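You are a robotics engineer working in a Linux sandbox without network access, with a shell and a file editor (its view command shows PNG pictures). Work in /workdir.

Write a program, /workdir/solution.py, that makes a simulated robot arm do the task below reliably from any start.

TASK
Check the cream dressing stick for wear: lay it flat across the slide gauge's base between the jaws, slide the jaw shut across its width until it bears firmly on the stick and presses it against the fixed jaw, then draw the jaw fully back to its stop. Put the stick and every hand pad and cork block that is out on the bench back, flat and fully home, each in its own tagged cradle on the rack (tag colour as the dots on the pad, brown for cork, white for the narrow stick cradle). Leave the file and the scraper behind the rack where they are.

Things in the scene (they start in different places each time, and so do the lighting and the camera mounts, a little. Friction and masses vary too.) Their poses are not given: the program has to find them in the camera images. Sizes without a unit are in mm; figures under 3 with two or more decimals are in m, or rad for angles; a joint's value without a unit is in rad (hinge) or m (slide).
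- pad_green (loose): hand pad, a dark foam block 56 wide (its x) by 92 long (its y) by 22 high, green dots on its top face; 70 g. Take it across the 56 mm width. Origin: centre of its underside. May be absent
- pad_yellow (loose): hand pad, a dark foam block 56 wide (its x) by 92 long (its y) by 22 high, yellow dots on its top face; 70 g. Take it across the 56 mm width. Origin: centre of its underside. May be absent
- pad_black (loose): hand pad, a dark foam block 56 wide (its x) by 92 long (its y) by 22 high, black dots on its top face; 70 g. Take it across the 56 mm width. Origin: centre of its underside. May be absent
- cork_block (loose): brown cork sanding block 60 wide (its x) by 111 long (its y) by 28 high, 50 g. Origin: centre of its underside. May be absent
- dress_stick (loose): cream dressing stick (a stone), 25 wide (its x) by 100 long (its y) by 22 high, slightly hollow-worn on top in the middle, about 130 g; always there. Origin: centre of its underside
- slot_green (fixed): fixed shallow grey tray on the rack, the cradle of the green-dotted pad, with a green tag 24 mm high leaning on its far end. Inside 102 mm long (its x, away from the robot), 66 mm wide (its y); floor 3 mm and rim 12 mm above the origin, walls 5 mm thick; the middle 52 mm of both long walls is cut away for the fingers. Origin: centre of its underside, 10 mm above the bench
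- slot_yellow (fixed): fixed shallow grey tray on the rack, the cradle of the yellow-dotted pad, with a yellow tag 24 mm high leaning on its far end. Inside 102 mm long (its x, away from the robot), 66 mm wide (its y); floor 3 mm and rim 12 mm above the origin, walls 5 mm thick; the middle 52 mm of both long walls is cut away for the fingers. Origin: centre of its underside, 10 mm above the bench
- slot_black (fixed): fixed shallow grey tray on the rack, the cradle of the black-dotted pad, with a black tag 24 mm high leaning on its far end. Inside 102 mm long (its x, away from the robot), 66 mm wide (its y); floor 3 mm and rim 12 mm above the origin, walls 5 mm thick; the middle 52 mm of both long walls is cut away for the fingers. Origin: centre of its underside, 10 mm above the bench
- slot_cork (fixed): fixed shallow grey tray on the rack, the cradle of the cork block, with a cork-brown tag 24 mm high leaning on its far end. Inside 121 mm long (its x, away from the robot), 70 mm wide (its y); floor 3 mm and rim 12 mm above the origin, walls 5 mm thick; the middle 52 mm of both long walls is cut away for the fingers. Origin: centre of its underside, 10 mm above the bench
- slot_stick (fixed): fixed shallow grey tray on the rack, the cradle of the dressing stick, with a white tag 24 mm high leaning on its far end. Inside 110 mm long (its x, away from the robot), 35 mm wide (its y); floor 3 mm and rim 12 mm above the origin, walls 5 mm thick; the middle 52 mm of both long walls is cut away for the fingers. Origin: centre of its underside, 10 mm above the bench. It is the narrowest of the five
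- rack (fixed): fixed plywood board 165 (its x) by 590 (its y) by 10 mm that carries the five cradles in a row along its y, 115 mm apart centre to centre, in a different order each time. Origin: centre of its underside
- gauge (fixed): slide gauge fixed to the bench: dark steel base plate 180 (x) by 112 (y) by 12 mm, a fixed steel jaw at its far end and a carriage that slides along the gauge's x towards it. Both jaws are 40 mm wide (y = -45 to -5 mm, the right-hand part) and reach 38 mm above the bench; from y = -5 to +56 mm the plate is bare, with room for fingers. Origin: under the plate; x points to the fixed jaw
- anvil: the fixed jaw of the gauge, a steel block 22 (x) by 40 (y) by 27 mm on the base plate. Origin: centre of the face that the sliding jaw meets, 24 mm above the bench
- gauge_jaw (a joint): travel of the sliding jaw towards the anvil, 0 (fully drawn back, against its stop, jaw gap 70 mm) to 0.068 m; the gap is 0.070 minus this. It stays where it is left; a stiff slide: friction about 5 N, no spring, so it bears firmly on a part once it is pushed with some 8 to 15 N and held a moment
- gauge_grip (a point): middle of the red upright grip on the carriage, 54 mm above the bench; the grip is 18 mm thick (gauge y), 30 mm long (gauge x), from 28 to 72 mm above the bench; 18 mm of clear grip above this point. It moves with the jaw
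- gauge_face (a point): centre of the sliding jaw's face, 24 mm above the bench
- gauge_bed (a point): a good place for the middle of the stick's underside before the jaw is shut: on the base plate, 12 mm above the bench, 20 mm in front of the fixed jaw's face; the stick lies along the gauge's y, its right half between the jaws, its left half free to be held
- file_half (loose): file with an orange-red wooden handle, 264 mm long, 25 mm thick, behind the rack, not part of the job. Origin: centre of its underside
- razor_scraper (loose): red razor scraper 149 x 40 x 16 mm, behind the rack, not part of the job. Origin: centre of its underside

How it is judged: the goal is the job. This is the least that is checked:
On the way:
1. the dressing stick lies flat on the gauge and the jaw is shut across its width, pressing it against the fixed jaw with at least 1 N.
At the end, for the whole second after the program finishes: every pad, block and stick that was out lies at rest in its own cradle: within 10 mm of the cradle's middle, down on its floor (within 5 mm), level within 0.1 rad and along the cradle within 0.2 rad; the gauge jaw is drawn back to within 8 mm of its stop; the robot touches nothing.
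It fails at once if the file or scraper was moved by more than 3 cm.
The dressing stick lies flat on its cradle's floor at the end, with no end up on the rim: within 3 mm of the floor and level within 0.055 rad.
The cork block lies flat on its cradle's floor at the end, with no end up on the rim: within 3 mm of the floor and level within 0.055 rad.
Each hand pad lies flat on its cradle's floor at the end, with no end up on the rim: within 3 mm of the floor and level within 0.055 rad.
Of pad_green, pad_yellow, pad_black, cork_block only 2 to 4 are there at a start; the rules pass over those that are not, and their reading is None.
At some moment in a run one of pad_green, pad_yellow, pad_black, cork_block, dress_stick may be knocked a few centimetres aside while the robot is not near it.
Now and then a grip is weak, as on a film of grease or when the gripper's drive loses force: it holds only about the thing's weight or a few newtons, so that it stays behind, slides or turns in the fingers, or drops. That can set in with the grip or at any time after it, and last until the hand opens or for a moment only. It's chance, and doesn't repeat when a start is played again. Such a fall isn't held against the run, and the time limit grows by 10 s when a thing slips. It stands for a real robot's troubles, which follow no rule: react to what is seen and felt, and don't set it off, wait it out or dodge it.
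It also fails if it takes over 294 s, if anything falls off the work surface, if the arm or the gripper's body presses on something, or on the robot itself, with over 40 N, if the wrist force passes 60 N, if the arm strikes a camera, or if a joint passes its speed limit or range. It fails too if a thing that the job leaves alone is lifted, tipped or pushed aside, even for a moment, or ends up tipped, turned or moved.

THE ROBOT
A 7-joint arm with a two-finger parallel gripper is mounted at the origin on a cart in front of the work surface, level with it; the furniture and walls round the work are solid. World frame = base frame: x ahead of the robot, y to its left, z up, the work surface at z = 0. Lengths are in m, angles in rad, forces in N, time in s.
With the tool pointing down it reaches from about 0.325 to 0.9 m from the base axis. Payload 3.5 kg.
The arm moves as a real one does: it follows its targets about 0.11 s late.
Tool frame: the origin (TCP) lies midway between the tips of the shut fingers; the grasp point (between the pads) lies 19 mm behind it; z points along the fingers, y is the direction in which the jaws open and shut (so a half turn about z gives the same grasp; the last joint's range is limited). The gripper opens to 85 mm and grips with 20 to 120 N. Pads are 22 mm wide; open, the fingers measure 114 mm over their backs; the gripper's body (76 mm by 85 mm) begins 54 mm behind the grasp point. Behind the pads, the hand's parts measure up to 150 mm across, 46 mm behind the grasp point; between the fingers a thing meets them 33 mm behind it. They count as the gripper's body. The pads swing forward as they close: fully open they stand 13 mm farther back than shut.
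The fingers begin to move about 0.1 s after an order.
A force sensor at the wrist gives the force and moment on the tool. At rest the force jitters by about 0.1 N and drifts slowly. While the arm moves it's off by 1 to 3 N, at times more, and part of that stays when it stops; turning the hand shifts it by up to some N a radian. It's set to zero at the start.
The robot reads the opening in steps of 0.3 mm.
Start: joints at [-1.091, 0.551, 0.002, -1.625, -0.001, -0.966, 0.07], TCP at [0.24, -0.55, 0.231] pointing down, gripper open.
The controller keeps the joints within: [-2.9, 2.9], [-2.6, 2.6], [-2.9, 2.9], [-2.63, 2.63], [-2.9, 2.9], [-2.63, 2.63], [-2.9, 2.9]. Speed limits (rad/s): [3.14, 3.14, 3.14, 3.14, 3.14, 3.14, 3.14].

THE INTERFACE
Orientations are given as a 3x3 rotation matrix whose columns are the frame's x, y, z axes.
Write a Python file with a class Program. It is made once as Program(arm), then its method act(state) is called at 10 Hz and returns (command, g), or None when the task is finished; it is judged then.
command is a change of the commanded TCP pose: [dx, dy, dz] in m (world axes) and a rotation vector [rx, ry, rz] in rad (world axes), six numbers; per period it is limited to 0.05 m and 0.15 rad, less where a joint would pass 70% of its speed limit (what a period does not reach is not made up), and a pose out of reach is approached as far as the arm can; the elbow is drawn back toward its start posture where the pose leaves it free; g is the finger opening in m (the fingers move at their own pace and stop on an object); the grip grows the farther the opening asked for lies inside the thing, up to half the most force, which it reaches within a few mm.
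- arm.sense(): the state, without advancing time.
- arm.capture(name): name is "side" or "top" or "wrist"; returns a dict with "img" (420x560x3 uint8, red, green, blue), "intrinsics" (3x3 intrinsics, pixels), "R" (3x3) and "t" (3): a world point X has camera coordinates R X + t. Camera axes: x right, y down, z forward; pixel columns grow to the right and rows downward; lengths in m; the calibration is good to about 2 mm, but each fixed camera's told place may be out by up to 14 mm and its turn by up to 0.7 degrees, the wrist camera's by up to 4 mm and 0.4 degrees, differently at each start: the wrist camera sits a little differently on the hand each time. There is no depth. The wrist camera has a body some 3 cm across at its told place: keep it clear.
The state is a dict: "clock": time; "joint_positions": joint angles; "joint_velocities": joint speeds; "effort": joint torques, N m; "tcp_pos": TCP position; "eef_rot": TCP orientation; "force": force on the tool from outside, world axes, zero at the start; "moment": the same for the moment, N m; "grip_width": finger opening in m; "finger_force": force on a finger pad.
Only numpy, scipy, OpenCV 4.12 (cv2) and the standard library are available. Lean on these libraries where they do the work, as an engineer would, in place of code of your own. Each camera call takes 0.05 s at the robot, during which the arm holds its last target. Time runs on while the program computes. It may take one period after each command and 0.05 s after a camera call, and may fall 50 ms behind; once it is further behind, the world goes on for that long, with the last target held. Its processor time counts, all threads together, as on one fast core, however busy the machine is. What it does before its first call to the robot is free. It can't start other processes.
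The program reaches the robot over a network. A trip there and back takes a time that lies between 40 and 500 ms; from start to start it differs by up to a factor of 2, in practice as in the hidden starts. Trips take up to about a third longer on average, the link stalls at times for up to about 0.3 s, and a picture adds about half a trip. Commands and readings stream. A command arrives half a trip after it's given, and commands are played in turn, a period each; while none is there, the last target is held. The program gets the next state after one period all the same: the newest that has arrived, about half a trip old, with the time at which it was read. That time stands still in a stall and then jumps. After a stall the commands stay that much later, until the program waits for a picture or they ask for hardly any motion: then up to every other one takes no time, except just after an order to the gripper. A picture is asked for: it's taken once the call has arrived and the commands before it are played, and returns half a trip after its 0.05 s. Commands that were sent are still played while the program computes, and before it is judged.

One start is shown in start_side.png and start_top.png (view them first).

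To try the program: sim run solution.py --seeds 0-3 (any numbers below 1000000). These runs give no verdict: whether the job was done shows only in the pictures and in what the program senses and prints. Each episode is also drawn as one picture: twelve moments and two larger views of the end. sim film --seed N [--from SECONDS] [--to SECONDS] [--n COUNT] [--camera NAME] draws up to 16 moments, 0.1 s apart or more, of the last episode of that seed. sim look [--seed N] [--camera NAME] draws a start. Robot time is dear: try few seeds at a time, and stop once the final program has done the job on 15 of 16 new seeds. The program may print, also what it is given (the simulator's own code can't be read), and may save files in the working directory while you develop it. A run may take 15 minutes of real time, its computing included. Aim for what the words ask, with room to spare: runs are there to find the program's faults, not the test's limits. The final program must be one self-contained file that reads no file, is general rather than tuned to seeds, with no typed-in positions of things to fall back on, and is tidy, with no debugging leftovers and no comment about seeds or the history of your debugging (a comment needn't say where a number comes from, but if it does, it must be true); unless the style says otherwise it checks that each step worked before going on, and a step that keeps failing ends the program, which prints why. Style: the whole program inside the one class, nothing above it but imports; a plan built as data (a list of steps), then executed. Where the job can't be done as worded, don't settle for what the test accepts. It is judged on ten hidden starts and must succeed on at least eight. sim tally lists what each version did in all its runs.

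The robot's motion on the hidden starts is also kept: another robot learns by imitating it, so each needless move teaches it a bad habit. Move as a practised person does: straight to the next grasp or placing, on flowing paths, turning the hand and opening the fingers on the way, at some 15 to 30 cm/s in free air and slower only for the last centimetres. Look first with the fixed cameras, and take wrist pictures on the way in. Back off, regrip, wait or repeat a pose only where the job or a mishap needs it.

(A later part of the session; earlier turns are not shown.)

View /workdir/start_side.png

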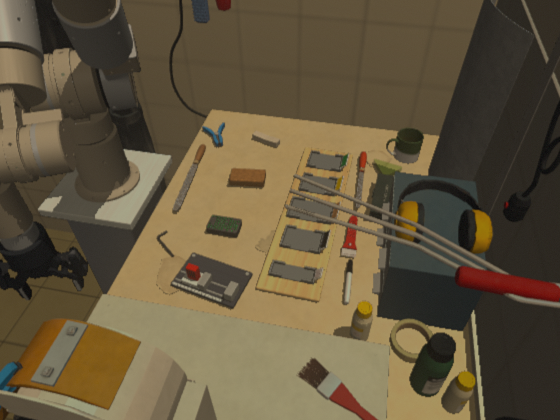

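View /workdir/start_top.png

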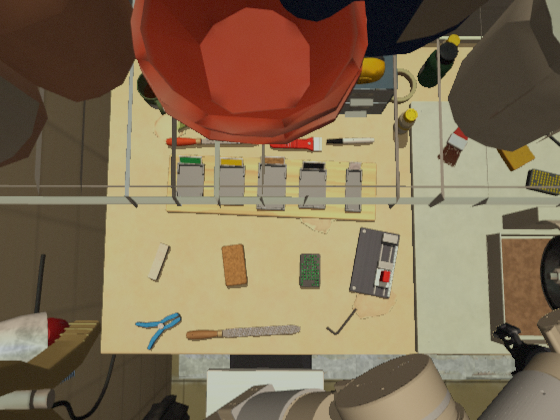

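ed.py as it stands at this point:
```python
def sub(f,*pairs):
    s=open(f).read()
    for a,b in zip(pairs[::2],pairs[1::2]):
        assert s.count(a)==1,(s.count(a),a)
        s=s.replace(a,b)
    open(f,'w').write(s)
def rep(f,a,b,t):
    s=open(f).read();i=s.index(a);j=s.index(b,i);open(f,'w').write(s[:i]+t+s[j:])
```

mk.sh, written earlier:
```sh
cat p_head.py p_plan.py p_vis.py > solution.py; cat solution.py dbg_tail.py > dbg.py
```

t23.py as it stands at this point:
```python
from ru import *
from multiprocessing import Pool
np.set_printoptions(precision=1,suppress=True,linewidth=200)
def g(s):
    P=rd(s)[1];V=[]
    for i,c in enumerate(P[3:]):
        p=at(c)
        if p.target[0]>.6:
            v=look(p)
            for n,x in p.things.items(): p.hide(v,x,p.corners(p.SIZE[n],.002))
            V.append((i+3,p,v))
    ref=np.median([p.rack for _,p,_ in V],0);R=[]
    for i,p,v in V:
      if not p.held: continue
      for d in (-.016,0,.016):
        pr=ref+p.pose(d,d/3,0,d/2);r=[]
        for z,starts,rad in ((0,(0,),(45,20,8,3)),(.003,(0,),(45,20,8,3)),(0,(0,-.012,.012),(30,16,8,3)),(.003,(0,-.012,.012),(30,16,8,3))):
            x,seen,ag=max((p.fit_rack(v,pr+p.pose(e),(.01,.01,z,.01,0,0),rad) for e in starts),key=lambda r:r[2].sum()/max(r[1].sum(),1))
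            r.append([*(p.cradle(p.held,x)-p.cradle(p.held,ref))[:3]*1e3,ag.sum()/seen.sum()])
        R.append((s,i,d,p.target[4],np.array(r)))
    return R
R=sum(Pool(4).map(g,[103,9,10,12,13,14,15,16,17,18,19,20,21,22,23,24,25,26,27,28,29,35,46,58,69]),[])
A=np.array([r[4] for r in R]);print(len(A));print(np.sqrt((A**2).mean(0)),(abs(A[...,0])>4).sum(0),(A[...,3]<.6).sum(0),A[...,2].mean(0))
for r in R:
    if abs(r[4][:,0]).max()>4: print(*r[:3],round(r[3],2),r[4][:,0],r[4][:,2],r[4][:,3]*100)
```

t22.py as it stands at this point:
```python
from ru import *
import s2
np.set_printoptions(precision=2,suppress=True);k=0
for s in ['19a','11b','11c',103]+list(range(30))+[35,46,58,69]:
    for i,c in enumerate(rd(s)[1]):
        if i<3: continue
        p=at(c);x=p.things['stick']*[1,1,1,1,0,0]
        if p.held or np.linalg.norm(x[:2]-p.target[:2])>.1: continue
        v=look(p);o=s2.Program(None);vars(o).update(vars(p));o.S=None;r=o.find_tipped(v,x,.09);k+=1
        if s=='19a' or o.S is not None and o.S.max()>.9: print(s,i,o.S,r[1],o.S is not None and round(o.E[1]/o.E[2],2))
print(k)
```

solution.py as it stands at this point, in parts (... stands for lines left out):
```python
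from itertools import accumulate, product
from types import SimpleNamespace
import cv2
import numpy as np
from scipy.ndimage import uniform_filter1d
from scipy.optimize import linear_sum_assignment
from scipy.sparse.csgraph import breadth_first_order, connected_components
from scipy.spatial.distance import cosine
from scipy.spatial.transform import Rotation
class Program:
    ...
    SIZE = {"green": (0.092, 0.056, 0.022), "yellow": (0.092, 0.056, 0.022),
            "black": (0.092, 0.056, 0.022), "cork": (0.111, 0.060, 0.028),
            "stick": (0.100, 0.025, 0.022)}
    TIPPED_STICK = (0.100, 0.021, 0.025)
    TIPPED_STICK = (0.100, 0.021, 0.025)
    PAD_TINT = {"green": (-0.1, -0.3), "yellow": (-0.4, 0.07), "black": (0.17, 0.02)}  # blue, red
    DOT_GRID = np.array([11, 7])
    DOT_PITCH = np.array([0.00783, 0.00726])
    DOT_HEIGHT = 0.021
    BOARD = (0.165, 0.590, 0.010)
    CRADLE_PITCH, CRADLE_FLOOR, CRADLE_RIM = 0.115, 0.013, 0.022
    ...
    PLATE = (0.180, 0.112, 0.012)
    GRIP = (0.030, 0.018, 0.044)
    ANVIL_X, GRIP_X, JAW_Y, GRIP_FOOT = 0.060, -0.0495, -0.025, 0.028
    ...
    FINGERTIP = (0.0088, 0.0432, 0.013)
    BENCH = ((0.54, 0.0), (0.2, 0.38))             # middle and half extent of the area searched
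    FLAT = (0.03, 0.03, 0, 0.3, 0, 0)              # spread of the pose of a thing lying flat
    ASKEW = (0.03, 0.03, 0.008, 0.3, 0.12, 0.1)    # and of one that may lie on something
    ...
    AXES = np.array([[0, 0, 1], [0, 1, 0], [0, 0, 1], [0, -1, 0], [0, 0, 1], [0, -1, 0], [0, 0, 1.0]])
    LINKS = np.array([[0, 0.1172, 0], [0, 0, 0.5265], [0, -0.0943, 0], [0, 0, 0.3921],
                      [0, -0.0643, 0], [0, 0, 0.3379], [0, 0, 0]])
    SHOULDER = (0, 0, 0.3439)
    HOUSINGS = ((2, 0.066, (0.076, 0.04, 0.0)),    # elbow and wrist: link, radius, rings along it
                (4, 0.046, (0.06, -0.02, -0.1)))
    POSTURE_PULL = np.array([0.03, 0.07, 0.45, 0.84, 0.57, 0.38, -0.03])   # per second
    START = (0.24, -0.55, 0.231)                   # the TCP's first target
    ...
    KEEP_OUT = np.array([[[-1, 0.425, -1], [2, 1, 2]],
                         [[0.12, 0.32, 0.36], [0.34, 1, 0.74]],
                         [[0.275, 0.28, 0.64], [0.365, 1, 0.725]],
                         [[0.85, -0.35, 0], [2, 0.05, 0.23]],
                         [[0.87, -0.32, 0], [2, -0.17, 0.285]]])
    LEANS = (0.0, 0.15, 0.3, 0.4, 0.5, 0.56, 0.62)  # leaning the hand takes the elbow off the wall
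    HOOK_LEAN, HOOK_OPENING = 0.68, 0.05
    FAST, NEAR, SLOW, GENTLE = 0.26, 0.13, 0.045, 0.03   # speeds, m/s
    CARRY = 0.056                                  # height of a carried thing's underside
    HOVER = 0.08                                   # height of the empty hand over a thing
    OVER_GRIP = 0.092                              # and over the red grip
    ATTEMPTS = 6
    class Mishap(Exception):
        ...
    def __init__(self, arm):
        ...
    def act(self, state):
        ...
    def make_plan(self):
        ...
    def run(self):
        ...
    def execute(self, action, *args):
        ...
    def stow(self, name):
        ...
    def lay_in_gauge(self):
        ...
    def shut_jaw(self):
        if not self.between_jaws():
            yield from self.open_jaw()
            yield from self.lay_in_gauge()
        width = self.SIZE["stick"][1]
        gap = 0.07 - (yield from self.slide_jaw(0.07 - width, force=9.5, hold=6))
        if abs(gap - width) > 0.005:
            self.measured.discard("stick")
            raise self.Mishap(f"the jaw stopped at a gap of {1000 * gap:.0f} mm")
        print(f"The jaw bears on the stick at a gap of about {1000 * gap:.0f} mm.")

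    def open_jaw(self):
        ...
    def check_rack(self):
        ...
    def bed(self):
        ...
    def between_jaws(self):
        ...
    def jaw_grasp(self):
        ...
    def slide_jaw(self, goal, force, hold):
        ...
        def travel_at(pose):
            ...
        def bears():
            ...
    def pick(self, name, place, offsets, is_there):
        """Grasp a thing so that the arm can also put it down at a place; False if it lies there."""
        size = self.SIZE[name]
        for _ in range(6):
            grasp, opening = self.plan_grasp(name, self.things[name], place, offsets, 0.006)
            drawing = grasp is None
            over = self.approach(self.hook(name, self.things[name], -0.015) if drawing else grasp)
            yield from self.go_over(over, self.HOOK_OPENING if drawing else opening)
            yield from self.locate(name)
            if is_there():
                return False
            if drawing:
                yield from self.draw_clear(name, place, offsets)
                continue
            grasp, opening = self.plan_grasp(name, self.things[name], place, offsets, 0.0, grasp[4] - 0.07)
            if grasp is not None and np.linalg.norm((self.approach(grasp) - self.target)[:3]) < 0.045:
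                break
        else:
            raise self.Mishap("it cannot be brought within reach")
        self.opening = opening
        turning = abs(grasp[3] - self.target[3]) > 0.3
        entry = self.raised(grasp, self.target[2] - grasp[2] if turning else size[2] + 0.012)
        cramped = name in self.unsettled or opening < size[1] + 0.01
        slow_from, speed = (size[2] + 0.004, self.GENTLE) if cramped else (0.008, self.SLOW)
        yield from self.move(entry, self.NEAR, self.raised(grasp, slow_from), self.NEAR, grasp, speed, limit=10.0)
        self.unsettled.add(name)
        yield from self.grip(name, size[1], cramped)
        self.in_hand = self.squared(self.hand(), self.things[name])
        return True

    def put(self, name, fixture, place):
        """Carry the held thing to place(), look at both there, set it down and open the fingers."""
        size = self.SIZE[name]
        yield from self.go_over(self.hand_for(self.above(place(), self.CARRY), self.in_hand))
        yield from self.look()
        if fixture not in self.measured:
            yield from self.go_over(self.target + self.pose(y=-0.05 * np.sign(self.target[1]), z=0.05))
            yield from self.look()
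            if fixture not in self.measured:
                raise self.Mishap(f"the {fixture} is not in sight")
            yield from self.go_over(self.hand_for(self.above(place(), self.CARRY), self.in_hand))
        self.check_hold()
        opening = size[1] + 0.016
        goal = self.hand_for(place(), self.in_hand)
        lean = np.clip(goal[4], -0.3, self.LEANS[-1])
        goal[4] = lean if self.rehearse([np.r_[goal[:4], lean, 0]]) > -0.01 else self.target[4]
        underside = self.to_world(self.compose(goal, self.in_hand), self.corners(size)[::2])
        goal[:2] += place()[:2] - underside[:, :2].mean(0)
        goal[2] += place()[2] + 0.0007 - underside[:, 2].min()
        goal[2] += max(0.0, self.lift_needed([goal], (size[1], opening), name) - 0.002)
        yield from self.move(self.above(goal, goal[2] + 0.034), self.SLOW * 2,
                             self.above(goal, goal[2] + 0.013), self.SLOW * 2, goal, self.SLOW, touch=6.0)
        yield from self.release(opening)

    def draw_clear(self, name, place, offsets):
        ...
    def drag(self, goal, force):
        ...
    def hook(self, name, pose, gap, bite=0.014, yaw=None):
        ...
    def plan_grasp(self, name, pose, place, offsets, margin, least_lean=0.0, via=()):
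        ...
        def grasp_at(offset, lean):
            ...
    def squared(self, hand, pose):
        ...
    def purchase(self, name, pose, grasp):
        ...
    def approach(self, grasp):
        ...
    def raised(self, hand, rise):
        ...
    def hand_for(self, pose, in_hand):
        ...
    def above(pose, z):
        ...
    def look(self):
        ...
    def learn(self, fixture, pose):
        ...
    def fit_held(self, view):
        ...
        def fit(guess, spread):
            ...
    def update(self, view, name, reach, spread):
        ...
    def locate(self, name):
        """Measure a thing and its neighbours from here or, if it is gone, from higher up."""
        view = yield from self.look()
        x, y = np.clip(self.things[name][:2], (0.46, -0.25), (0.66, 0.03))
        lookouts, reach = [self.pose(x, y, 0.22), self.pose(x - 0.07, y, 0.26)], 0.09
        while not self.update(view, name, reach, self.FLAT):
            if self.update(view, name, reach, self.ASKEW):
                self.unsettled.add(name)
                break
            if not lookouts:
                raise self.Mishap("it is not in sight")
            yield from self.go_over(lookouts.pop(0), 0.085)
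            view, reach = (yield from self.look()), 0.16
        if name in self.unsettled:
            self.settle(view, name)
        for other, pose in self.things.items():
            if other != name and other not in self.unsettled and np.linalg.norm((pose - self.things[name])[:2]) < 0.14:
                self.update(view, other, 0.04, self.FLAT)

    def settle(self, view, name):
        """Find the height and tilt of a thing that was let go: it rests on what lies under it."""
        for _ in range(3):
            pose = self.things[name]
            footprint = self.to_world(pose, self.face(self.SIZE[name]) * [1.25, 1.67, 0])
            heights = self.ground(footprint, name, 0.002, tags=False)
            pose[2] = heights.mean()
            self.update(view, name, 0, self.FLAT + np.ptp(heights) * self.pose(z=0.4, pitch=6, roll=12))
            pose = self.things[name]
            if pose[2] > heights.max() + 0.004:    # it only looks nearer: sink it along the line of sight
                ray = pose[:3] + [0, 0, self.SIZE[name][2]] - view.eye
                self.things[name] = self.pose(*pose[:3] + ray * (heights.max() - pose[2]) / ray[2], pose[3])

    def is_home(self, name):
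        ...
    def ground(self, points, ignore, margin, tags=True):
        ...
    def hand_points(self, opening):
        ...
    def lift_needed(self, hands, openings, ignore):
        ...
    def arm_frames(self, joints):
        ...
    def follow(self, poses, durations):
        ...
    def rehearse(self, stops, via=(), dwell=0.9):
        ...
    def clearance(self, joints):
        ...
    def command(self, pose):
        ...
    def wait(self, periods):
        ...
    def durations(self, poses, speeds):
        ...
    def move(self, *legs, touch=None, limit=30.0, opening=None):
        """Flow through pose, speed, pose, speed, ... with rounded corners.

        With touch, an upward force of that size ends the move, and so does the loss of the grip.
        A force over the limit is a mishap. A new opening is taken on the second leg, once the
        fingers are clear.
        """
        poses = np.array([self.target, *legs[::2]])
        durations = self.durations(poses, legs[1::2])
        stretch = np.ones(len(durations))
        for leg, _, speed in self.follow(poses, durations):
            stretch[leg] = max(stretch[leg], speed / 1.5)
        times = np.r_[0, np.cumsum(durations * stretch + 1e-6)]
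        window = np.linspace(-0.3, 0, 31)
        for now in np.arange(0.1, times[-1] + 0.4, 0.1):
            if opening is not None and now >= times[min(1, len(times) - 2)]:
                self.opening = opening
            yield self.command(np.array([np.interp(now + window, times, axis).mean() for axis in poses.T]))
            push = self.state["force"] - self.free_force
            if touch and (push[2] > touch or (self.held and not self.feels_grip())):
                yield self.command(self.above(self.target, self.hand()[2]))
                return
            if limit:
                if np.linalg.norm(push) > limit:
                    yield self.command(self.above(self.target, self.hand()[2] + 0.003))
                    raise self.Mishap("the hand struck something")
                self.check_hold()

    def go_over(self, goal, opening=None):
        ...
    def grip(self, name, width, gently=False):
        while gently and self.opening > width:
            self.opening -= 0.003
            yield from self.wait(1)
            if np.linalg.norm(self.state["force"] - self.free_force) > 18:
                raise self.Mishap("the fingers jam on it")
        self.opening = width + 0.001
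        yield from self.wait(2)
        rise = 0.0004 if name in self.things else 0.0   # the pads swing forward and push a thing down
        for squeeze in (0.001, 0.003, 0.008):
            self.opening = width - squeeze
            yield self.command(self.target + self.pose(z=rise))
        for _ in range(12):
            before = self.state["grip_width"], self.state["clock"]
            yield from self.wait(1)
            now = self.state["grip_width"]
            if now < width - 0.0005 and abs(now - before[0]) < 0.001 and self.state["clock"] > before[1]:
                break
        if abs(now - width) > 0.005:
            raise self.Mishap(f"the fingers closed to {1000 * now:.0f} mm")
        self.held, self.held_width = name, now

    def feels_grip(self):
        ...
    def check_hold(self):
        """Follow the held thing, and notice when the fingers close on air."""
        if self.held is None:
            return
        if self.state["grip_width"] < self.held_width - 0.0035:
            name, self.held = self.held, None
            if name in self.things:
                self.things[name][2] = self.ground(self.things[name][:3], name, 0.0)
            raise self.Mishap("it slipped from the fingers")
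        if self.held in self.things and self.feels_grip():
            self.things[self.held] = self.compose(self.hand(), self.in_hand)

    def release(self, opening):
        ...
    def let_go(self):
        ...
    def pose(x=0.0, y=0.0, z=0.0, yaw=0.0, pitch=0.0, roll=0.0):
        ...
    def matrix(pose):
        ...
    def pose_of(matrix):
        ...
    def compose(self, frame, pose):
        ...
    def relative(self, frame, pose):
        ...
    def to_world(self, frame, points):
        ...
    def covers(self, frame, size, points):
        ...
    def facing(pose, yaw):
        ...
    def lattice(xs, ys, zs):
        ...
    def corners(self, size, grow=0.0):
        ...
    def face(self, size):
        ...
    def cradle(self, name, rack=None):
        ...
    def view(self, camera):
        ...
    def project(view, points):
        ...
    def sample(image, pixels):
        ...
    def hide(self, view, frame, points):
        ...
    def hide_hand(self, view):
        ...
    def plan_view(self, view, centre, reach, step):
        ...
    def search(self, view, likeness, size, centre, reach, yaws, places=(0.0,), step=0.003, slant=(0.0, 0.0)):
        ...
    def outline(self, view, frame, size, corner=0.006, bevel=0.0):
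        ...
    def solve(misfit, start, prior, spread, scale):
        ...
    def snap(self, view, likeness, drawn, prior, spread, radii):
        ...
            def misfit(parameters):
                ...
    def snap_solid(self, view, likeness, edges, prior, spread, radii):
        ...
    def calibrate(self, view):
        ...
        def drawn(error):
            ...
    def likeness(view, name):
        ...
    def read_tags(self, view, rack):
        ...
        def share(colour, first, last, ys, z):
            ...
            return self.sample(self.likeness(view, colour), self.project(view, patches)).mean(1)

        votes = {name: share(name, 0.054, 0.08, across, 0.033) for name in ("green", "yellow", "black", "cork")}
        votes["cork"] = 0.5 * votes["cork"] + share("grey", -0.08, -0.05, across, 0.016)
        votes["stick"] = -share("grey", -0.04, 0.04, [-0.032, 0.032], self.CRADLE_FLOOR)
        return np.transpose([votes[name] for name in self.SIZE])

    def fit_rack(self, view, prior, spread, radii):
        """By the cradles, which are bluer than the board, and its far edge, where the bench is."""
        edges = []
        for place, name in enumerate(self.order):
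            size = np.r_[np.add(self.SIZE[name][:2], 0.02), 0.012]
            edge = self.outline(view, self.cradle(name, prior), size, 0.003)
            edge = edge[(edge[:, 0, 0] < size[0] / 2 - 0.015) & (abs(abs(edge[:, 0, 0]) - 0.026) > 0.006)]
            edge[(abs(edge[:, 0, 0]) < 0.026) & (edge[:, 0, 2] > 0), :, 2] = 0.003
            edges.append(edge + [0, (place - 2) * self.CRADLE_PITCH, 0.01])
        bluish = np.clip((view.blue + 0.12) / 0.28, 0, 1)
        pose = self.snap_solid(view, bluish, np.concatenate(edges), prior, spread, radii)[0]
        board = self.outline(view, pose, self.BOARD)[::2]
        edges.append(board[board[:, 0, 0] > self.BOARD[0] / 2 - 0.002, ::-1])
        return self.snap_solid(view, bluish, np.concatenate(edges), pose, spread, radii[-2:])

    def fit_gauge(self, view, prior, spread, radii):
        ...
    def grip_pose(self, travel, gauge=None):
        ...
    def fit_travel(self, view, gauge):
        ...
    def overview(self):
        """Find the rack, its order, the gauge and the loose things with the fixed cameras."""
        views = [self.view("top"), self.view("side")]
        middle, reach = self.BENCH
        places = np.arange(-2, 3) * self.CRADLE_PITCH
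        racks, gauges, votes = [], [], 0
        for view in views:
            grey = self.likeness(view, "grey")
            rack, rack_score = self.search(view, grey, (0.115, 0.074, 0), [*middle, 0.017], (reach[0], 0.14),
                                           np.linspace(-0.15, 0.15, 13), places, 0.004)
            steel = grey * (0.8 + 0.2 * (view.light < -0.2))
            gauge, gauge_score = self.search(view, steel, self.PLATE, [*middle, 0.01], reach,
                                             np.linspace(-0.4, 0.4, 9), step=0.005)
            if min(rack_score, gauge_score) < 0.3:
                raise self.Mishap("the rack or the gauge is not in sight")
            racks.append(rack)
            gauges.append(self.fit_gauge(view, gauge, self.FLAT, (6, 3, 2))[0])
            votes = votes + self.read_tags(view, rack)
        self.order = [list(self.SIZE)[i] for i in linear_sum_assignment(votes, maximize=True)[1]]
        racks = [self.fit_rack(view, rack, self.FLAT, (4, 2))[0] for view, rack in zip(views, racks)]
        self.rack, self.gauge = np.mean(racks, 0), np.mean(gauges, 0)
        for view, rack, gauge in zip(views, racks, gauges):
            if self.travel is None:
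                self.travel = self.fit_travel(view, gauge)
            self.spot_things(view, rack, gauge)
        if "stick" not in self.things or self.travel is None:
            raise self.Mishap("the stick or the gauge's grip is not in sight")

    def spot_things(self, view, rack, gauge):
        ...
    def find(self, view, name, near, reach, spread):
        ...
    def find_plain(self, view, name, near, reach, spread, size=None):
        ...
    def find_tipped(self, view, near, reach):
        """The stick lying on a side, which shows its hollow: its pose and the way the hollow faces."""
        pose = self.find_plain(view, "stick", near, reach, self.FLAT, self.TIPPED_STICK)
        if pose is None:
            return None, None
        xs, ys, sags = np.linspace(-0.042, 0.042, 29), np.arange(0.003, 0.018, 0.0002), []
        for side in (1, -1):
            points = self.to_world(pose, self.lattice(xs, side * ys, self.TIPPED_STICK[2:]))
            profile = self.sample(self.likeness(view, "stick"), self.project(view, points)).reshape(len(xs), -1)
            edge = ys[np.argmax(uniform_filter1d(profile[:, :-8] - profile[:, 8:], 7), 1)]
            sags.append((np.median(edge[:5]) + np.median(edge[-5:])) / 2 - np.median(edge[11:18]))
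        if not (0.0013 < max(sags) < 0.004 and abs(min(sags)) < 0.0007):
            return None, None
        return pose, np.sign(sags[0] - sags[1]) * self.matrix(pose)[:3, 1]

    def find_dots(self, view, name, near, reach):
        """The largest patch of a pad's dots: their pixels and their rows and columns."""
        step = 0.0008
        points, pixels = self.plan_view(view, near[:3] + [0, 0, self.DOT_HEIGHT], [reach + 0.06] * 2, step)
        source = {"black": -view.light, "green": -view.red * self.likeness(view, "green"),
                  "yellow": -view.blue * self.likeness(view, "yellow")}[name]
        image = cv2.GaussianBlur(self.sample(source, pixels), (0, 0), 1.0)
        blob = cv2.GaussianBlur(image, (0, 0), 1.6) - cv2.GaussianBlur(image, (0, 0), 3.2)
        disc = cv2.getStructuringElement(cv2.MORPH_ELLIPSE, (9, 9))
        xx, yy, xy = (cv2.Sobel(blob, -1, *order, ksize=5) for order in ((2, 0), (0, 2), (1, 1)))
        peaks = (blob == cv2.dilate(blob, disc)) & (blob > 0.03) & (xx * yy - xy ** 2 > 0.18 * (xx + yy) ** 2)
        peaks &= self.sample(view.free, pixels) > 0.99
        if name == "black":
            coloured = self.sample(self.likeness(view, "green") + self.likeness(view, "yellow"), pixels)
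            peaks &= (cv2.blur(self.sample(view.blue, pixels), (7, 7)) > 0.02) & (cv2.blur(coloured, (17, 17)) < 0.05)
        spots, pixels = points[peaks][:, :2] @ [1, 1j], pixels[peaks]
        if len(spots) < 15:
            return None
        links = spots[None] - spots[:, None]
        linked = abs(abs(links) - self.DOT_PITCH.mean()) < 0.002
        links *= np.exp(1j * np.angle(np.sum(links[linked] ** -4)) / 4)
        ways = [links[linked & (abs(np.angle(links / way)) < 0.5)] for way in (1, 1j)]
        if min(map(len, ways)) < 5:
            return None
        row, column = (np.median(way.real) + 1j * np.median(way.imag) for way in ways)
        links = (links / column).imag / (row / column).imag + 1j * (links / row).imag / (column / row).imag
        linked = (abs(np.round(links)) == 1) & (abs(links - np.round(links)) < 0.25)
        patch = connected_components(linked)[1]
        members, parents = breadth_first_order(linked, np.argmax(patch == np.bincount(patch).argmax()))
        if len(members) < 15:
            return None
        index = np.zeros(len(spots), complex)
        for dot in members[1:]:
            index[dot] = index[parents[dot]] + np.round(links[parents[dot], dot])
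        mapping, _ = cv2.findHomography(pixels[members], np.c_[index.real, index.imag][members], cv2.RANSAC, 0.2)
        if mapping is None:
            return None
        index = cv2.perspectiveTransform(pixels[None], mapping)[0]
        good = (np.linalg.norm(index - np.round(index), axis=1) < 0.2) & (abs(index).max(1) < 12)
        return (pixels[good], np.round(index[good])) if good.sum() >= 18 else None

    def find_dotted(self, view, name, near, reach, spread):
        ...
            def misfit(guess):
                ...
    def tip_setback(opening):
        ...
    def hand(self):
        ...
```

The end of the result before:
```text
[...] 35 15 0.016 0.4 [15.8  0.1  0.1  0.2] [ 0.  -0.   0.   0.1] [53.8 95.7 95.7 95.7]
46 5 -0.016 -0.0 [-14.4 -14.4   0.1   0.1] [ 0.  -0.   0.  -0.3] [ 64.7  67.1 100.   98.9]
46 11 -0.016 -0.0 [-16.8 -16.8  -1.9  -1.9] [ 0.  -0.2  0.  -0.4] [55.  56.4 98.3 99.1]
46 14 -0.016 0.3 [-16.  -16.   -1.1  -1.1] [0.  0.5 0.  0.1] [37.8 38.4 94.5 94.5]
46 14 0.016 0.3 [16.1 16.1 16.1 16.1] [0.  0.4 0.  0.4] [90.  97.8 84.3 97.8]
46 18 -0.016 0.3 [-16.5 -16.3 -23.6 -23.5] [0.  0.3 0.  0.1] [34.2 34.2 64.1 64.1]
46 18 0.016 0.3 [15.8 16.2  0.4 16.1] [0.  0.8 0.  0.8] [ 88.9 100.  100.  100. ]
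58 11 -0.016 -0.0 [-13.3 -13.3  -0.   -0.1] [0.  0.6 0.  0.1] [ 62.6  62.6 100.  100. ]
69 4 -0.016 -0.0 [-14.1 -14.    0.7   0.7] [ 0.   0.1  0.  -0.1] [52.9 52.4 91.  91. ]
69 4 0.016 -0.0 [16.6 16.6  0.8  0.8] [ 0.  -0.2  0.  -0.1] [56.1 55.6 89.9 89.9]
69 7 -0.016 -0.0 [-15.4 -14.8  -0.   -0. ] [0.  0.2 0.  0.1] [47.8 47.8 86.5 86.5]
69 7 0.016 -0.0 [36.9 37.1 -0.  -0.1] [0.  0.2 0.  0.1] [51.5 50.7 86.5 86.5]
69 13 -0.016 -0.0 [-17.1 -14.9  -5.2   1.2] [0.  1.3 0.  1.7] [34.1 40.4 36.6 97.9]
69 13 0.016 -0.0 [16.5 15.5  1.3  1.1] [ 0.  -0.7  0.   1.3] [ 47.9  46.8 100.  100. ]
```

```bash
cd /workdir && export OMP_NUM_THREADS=1; cat > e17.py <<'E'
from ed import *
f='p_vis.py'
rep(f,'''        if pose is None:
            return None, None
        xs, ys, sags''','''    def find_dots(''','''        if pose is None or abs((view.eye - pose[:3]) @ self.matrix(pose)[:3, 1]) > 0.2 * view.eye[2]:
            return None, None
        xs, ys = np.linspace(-0.042, 0.042, 29), np.arange(0.003, 0.016, 0.0002)
        waist, sag = 0.0, 0.0
        for side in (1, -1):
            points = self.to_world(pose, self.lattice(xs, side * ys, self.TIPPED_STICK[2:]))
            profile = self.sample(self.likeness(view, "stick"), self.project(view, points)).reshape(len(xs), -1)
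            edge = ys[4 + np.argmax(uniform_filter1d(profile[:, :-8] - profile[:, 8:], 7), 1)]
            waist += np.median(edge[11:18])
            sag += side * ((np.median(edge[:5]) + np.median(edge[-5:])) / 2 - np.median(edge[11:18]))
        if waist > 0.0225 or abs(sag) < 0.0011:
            return None, None
        return pose, np.sign(sag) * self.matrix(pose)[:3, 1]

''')
sub(f,'def fit_rack(self, view, prior, spread, radii):','def fit_rack(self, view, prior, spread, radii, reach=0.022):',
'''        return self.snap_solid(view, bluish, np.concatenate(edges), pose, spread, radii[-2:])
''','''        edges = np.concatenate(edges)

        ends = edges[edges[:, 0, 0] == edges[:, 1, 0], 0]   # few edges tell its x, so that is searched
        shifts = self.lattice(np.linspace(-reach, reach, 45), [0], [0]) + self.relative(pose, prior)[:3] * [1, 0, 0]
        before, beyond = (self.project(view, self.to_world(pose, ends + shifts[:, None] + [x, 0, 0]))
                          for x in (-0.002, 0.002))
        rise = self.sample(bluish, beyond) - self.sample(bluish, before)
        score = np.sum(rise * self.sample(view.free, before) * self.sample(view.free, beyond), 1)
        if np.ptp(score) > 3:
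            pose = self.compose(pose, self.pose(*shifts[np.argmax(uniform_filter1d(score, 3))]))
        return self.snap_solid(view, bluish, edges, pose, spread, radii[-2:])
''','self.FLAT, (4, 2))[0]','self.FLAT, (4, 2), 0.0)[0]')
f='p_plan.py'
sub(f,'''        while not self.update(view, name, reach, self.FLAT):
''','''        while not (self.lies_tipped(view, name, reach) or self.update(view, name, reach, self.FLAT)):
''','''        if name in self.unsettled:
            self.settle''','''        if name in self.unsettled and self.hollow is None:
            self.settle''','''    def settle(''','''    def lies_tipped(self, view, name, reach):
        self.hollow = None
        if name == "stick":
            near = self.things[name] * [1, 1, 1, 1, 0, 0]
            near[2] = self.ground(near[:3], name, 0.0, tags=False)
            pose, self.hollow = self.find_tipped(view, near, reach)
            if pose is not None:
                self.things[name] = pose
                self.unsettled.add(name)
        return self.hollow is not None

    def settle(''','            if is_there():','            if self.hollow is None and is_there():',
'''        self.opening = opening
        turning''','''        if self.hollow is not None:
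            grasp = self.raised(grasp, max(0.0, self.purchase(name, self.things[name], grasp) - 0.011))
        self.opening = opening
        turning''',
'''        self.in_hand = self.squared(self.hand(), self.things[name])
        return True
''','''        self.in_hand = self.squared(self.hand(), self.things[name])
        if self.hollow is not None and self.held_width < 0.0225:
            yield from self.turn_up_stick()
            raise self.Mishap("it lay on its side and had to be turned up")
        return True

    def turn_up_stick(self):
        """Roll the held stick past its tipping point at a free spot, and let it fall on its underside."""
        side = np.sign(self.hollow @ self.matrix(self.target)[:3, 1])
        opening, spots = 0.04, []
        for y in self.gauge[1] + np.arange(0.16, 0.38, 0.02):
            spot = self.pose(self.gauge[0] - 0.03, y, 0.011, side * np.pi / 2, 0, side * 1.0)
            hand = self.pose_of(self.matrix(spot) @ np.linalg.inv(self.matrix(self.in_hand)))
            around = spot[:3] + self.lattice(np.linspace(-0.04, 0.1, 15), np.linspace(-0.06, 0.06, 13), [0])
            lift = max(self.lift_needed([hand], (opening,), "stick"), self.ground(around, "stick", 0.0).max())
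            spots.append((round(lift, 3), spot, hand + self.pose(z=lift)))
        _, spot, hand = min(spots, key=lambda option: option[0])
        yield from self.go_over(self.above(hand, 0.1))
        yield from self.move(hand + self.pose(z=0.015), self.NEAR, hand, self.GENTLE)
        yield from self.release(opening)
        yield from self.move(self.compose(hand, self.pose(z=0.05)), self.SLOW)
        self.things["stick"] = self.pose(spot[0] + 0.015, spot[1], 0, -np.pi / 2)
''',
'''        yield from self.move(self.above(goal, goal[2] + 0.034), self.SLOW * 2,
                             self.above(goal, goal[2] + 0.013), self.SLOW * 2, goal, self.SLOW, touch=6.0)
''','''        speed = self.SLOW if self.held_width < size[1] + 0.0005 else self.SLOW / 2   # wedged, it lands early
        yield from self.move(self.above(goal, goal[2] + 0.034), self.SLOW * 2,
                             self.above(goal, goal[2] + 0.013), speed * 2, goal, speed, touch=6.0)
''','if abs(now - width) > 0.005:','if not -0.0065 < now - width < 0.008:',
'if abs(gap - width) > 0.005:','if not -0.0017 < gap - width < 0.005:',
'''self.state["grip_width"] < self.held_width - 0.0035:''','''self.state["grip_width"] < max(self.held_width - 0.0035, self.opening + 0.0007):''')
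sub('t23.py',"for z,starts,rad in ((0,(0,),(45,20,8,3)),(.003,(0,),(45,20,8,3)),(0,(0,-.012,.012),(30,16,8,3)),(.003,(0,-.012,.012),(30,16,8,3))):","for z,starts,rad in ((0,(0,),(45,20,8,3)),):")
E
python3 e17.py; sh mk.sh; sed 's/^        if waist > /        self.S=np.array([waist,sag])*1e3;self.E=self.relative(pose,self.pose(*view.eye))\n&/' solution.py > s2.py; sed -i 's/o.S.max()>.9/o.S[0]<24/;s/r=o.find_tipped(v,x,.09)/o.lies_tipped(v,"stick",.09);r=0,o.hollow/' t22.py; python3 t22.py; python3 t23.py
```

```text
19a 13 [23.8  0.5] None -0.03
19a 15 None None False
19a 16 [25.   0.2] None -0.08
19a 17 None None False
19a 18 [18.6  1.9] [0.26 0.97 0.  ] -0.04
19a 19 [18.8  1.4] [0.26 0.97 0.  ] 0.04
19a 20 [18.2  1.6] [0.26 0.97 0.  ] -0.03
19a 22 [19.2  2. ] [0.05 1.   0.  ] -0.03
19a 23 [20.   1.8] [0.05 1.   0.  ] -0.08
19a 25 [18.8  1.8] [0.05 1.   0.  ] -0.03
19a 26 [19.8  2. ] [0.05 1.   0.  ] -0.08
19a 28 [18.8  2.6] [0.05 1.   0.  ] -0.04
19a 29 [18.8  2.1] [0.05 1.   0.  ] -0.03
19a 31 [19.2  2.5] [0.05 1.   0.  ] -0.03
19a 32 [18.8  1.9] [0.05 1.   0.  ] -0.04
19a 34 [18.8  2. ] [0.06 1.   0.  ] -0.03
19 9 [23.2 -0.6] None 0.08
22 8 [23.8  0.3] None -0.02
26 8 [23.8  0.1] None -0.03
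219
339
[[8.3 0.5 0.  0.9]] [50] [40] [0.]
103 16 0 -0.0 [-11.6] [0.] [52.4]
9 7 -0.016 -0.0 [-12.5] [0.] [68.]
9 7 0 -0.0 [-12.3] [0.] [73.5]
9 12 -0.016 -0.0 [-14.4] [0.] [62.2]
9 12 0 -0.0 [-13.9] [0.] [63.9]
9 26 -0.016 0.62 [-29.7] [0.] [36.5]
10 8 0.016 -0.0 [27.6] [0.] [48.]
10 11 -0.016 -0.0 [-14.6] [0.] [60.9]
10 11 0 -0.0 [-14.2] [0.] [61.6]
10 15 -0.016 -0.0 [-14.6] [0.] [51.4]
10 15 0 -0.0 [-14.] [0.] [52.8]
10 20 -0.016 0.5 [-34.6] [0.] [34.8]
10 26 -0.016 0.4 [-18.3] [0.] [48.3]
10 26 0 0.4 [-18.3] [0.] [48.3]
13 11 0 -0.0 [-4.] [0.] [68.6]
13 19 -0.016 0.5 [-34.6] [0.] [48.1]
14 4 0.016 -0.0 [34.6] [0.] [51.3]
14 22 -0.016 -0.0 [-15.7] [0.] [62.2]
14 22 0 -0.0 [-14.9] [0.] [62.2]
16 21 -0.016 -0.0 [-14.3] [0.] [66.7]
16 21 0 -0.0 [-13.7] [0.] [68.6]
17 5 -0.016 -0.0 [-14.] [0.] [60.]
17 5 0 -0.0 [-13.8] [0.] [61.4]
17 20 -0.016 0.4 [-13.3] [0.] [60.9]
17 20 0 0.4 [-13.2] [0.] [57.4]
18 8 -0.016 -0.0 [-12.8] [0.] [71.2]
18 8 0 -0.0 [-12.5] [0.] [72.5]
20 10 -0.016 0.4 [-18.3] [0.] [51.]
20 10 0 0.4 [-18.3] [0.] [51.]
20 14 -0.016 0.4 [-27.] [0.] [50.]
22 14 -0.016 0.15 [-4.] [0.] [62.5]
23 18 -0.016 0.56 [-25.3] [0.] [44.6]
25 7 -0.016 -0.0 [-16.7] [0.] [65.4]
25 7 0 -0.0 [-16.1] [0.] [64.1]
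25 7 0.016 -0.0 [34.6] [0.] [47.9]
25 15 -0.016 0.5 [-35.8] [0.] [34.]
26 16 -0.016 0.56 [-38.3] [0.] [45.3]
26 20 -0.016 0.4 [-26.5] [0.] [43.1]
27 10 -0.016 -0.0 [-13.1] [0.] [53.8]
27 10 0 -0.0 [-12.8] [0.] [55.3]
27 21 -0.016 0.56 [-23.1] [0.] [40.6]
27 21 0 0.56 [-23.2] [0.] [38.5]
29 10 -0.016 -0.0 [-15.7] [0.] [61.2]
29 10 0 -0.0 [-15.1] [0.] [62.4]
29 13 -0.016 0.56 [-36.6] [0.] [44.2]
46 5 -0.016 -0.0 [-13.4] [0.] [65.9]
46 5 0 -0.0 [-13.2] [0.] [66.3]
46 18 -0.016 0.3 [-22.6] [0.] [64.1]
46 18 0 0.3 [-22.6] [0.] [64.1]
69 20 -0.016 0.56 [-36.4] [0.] [46.3]
```

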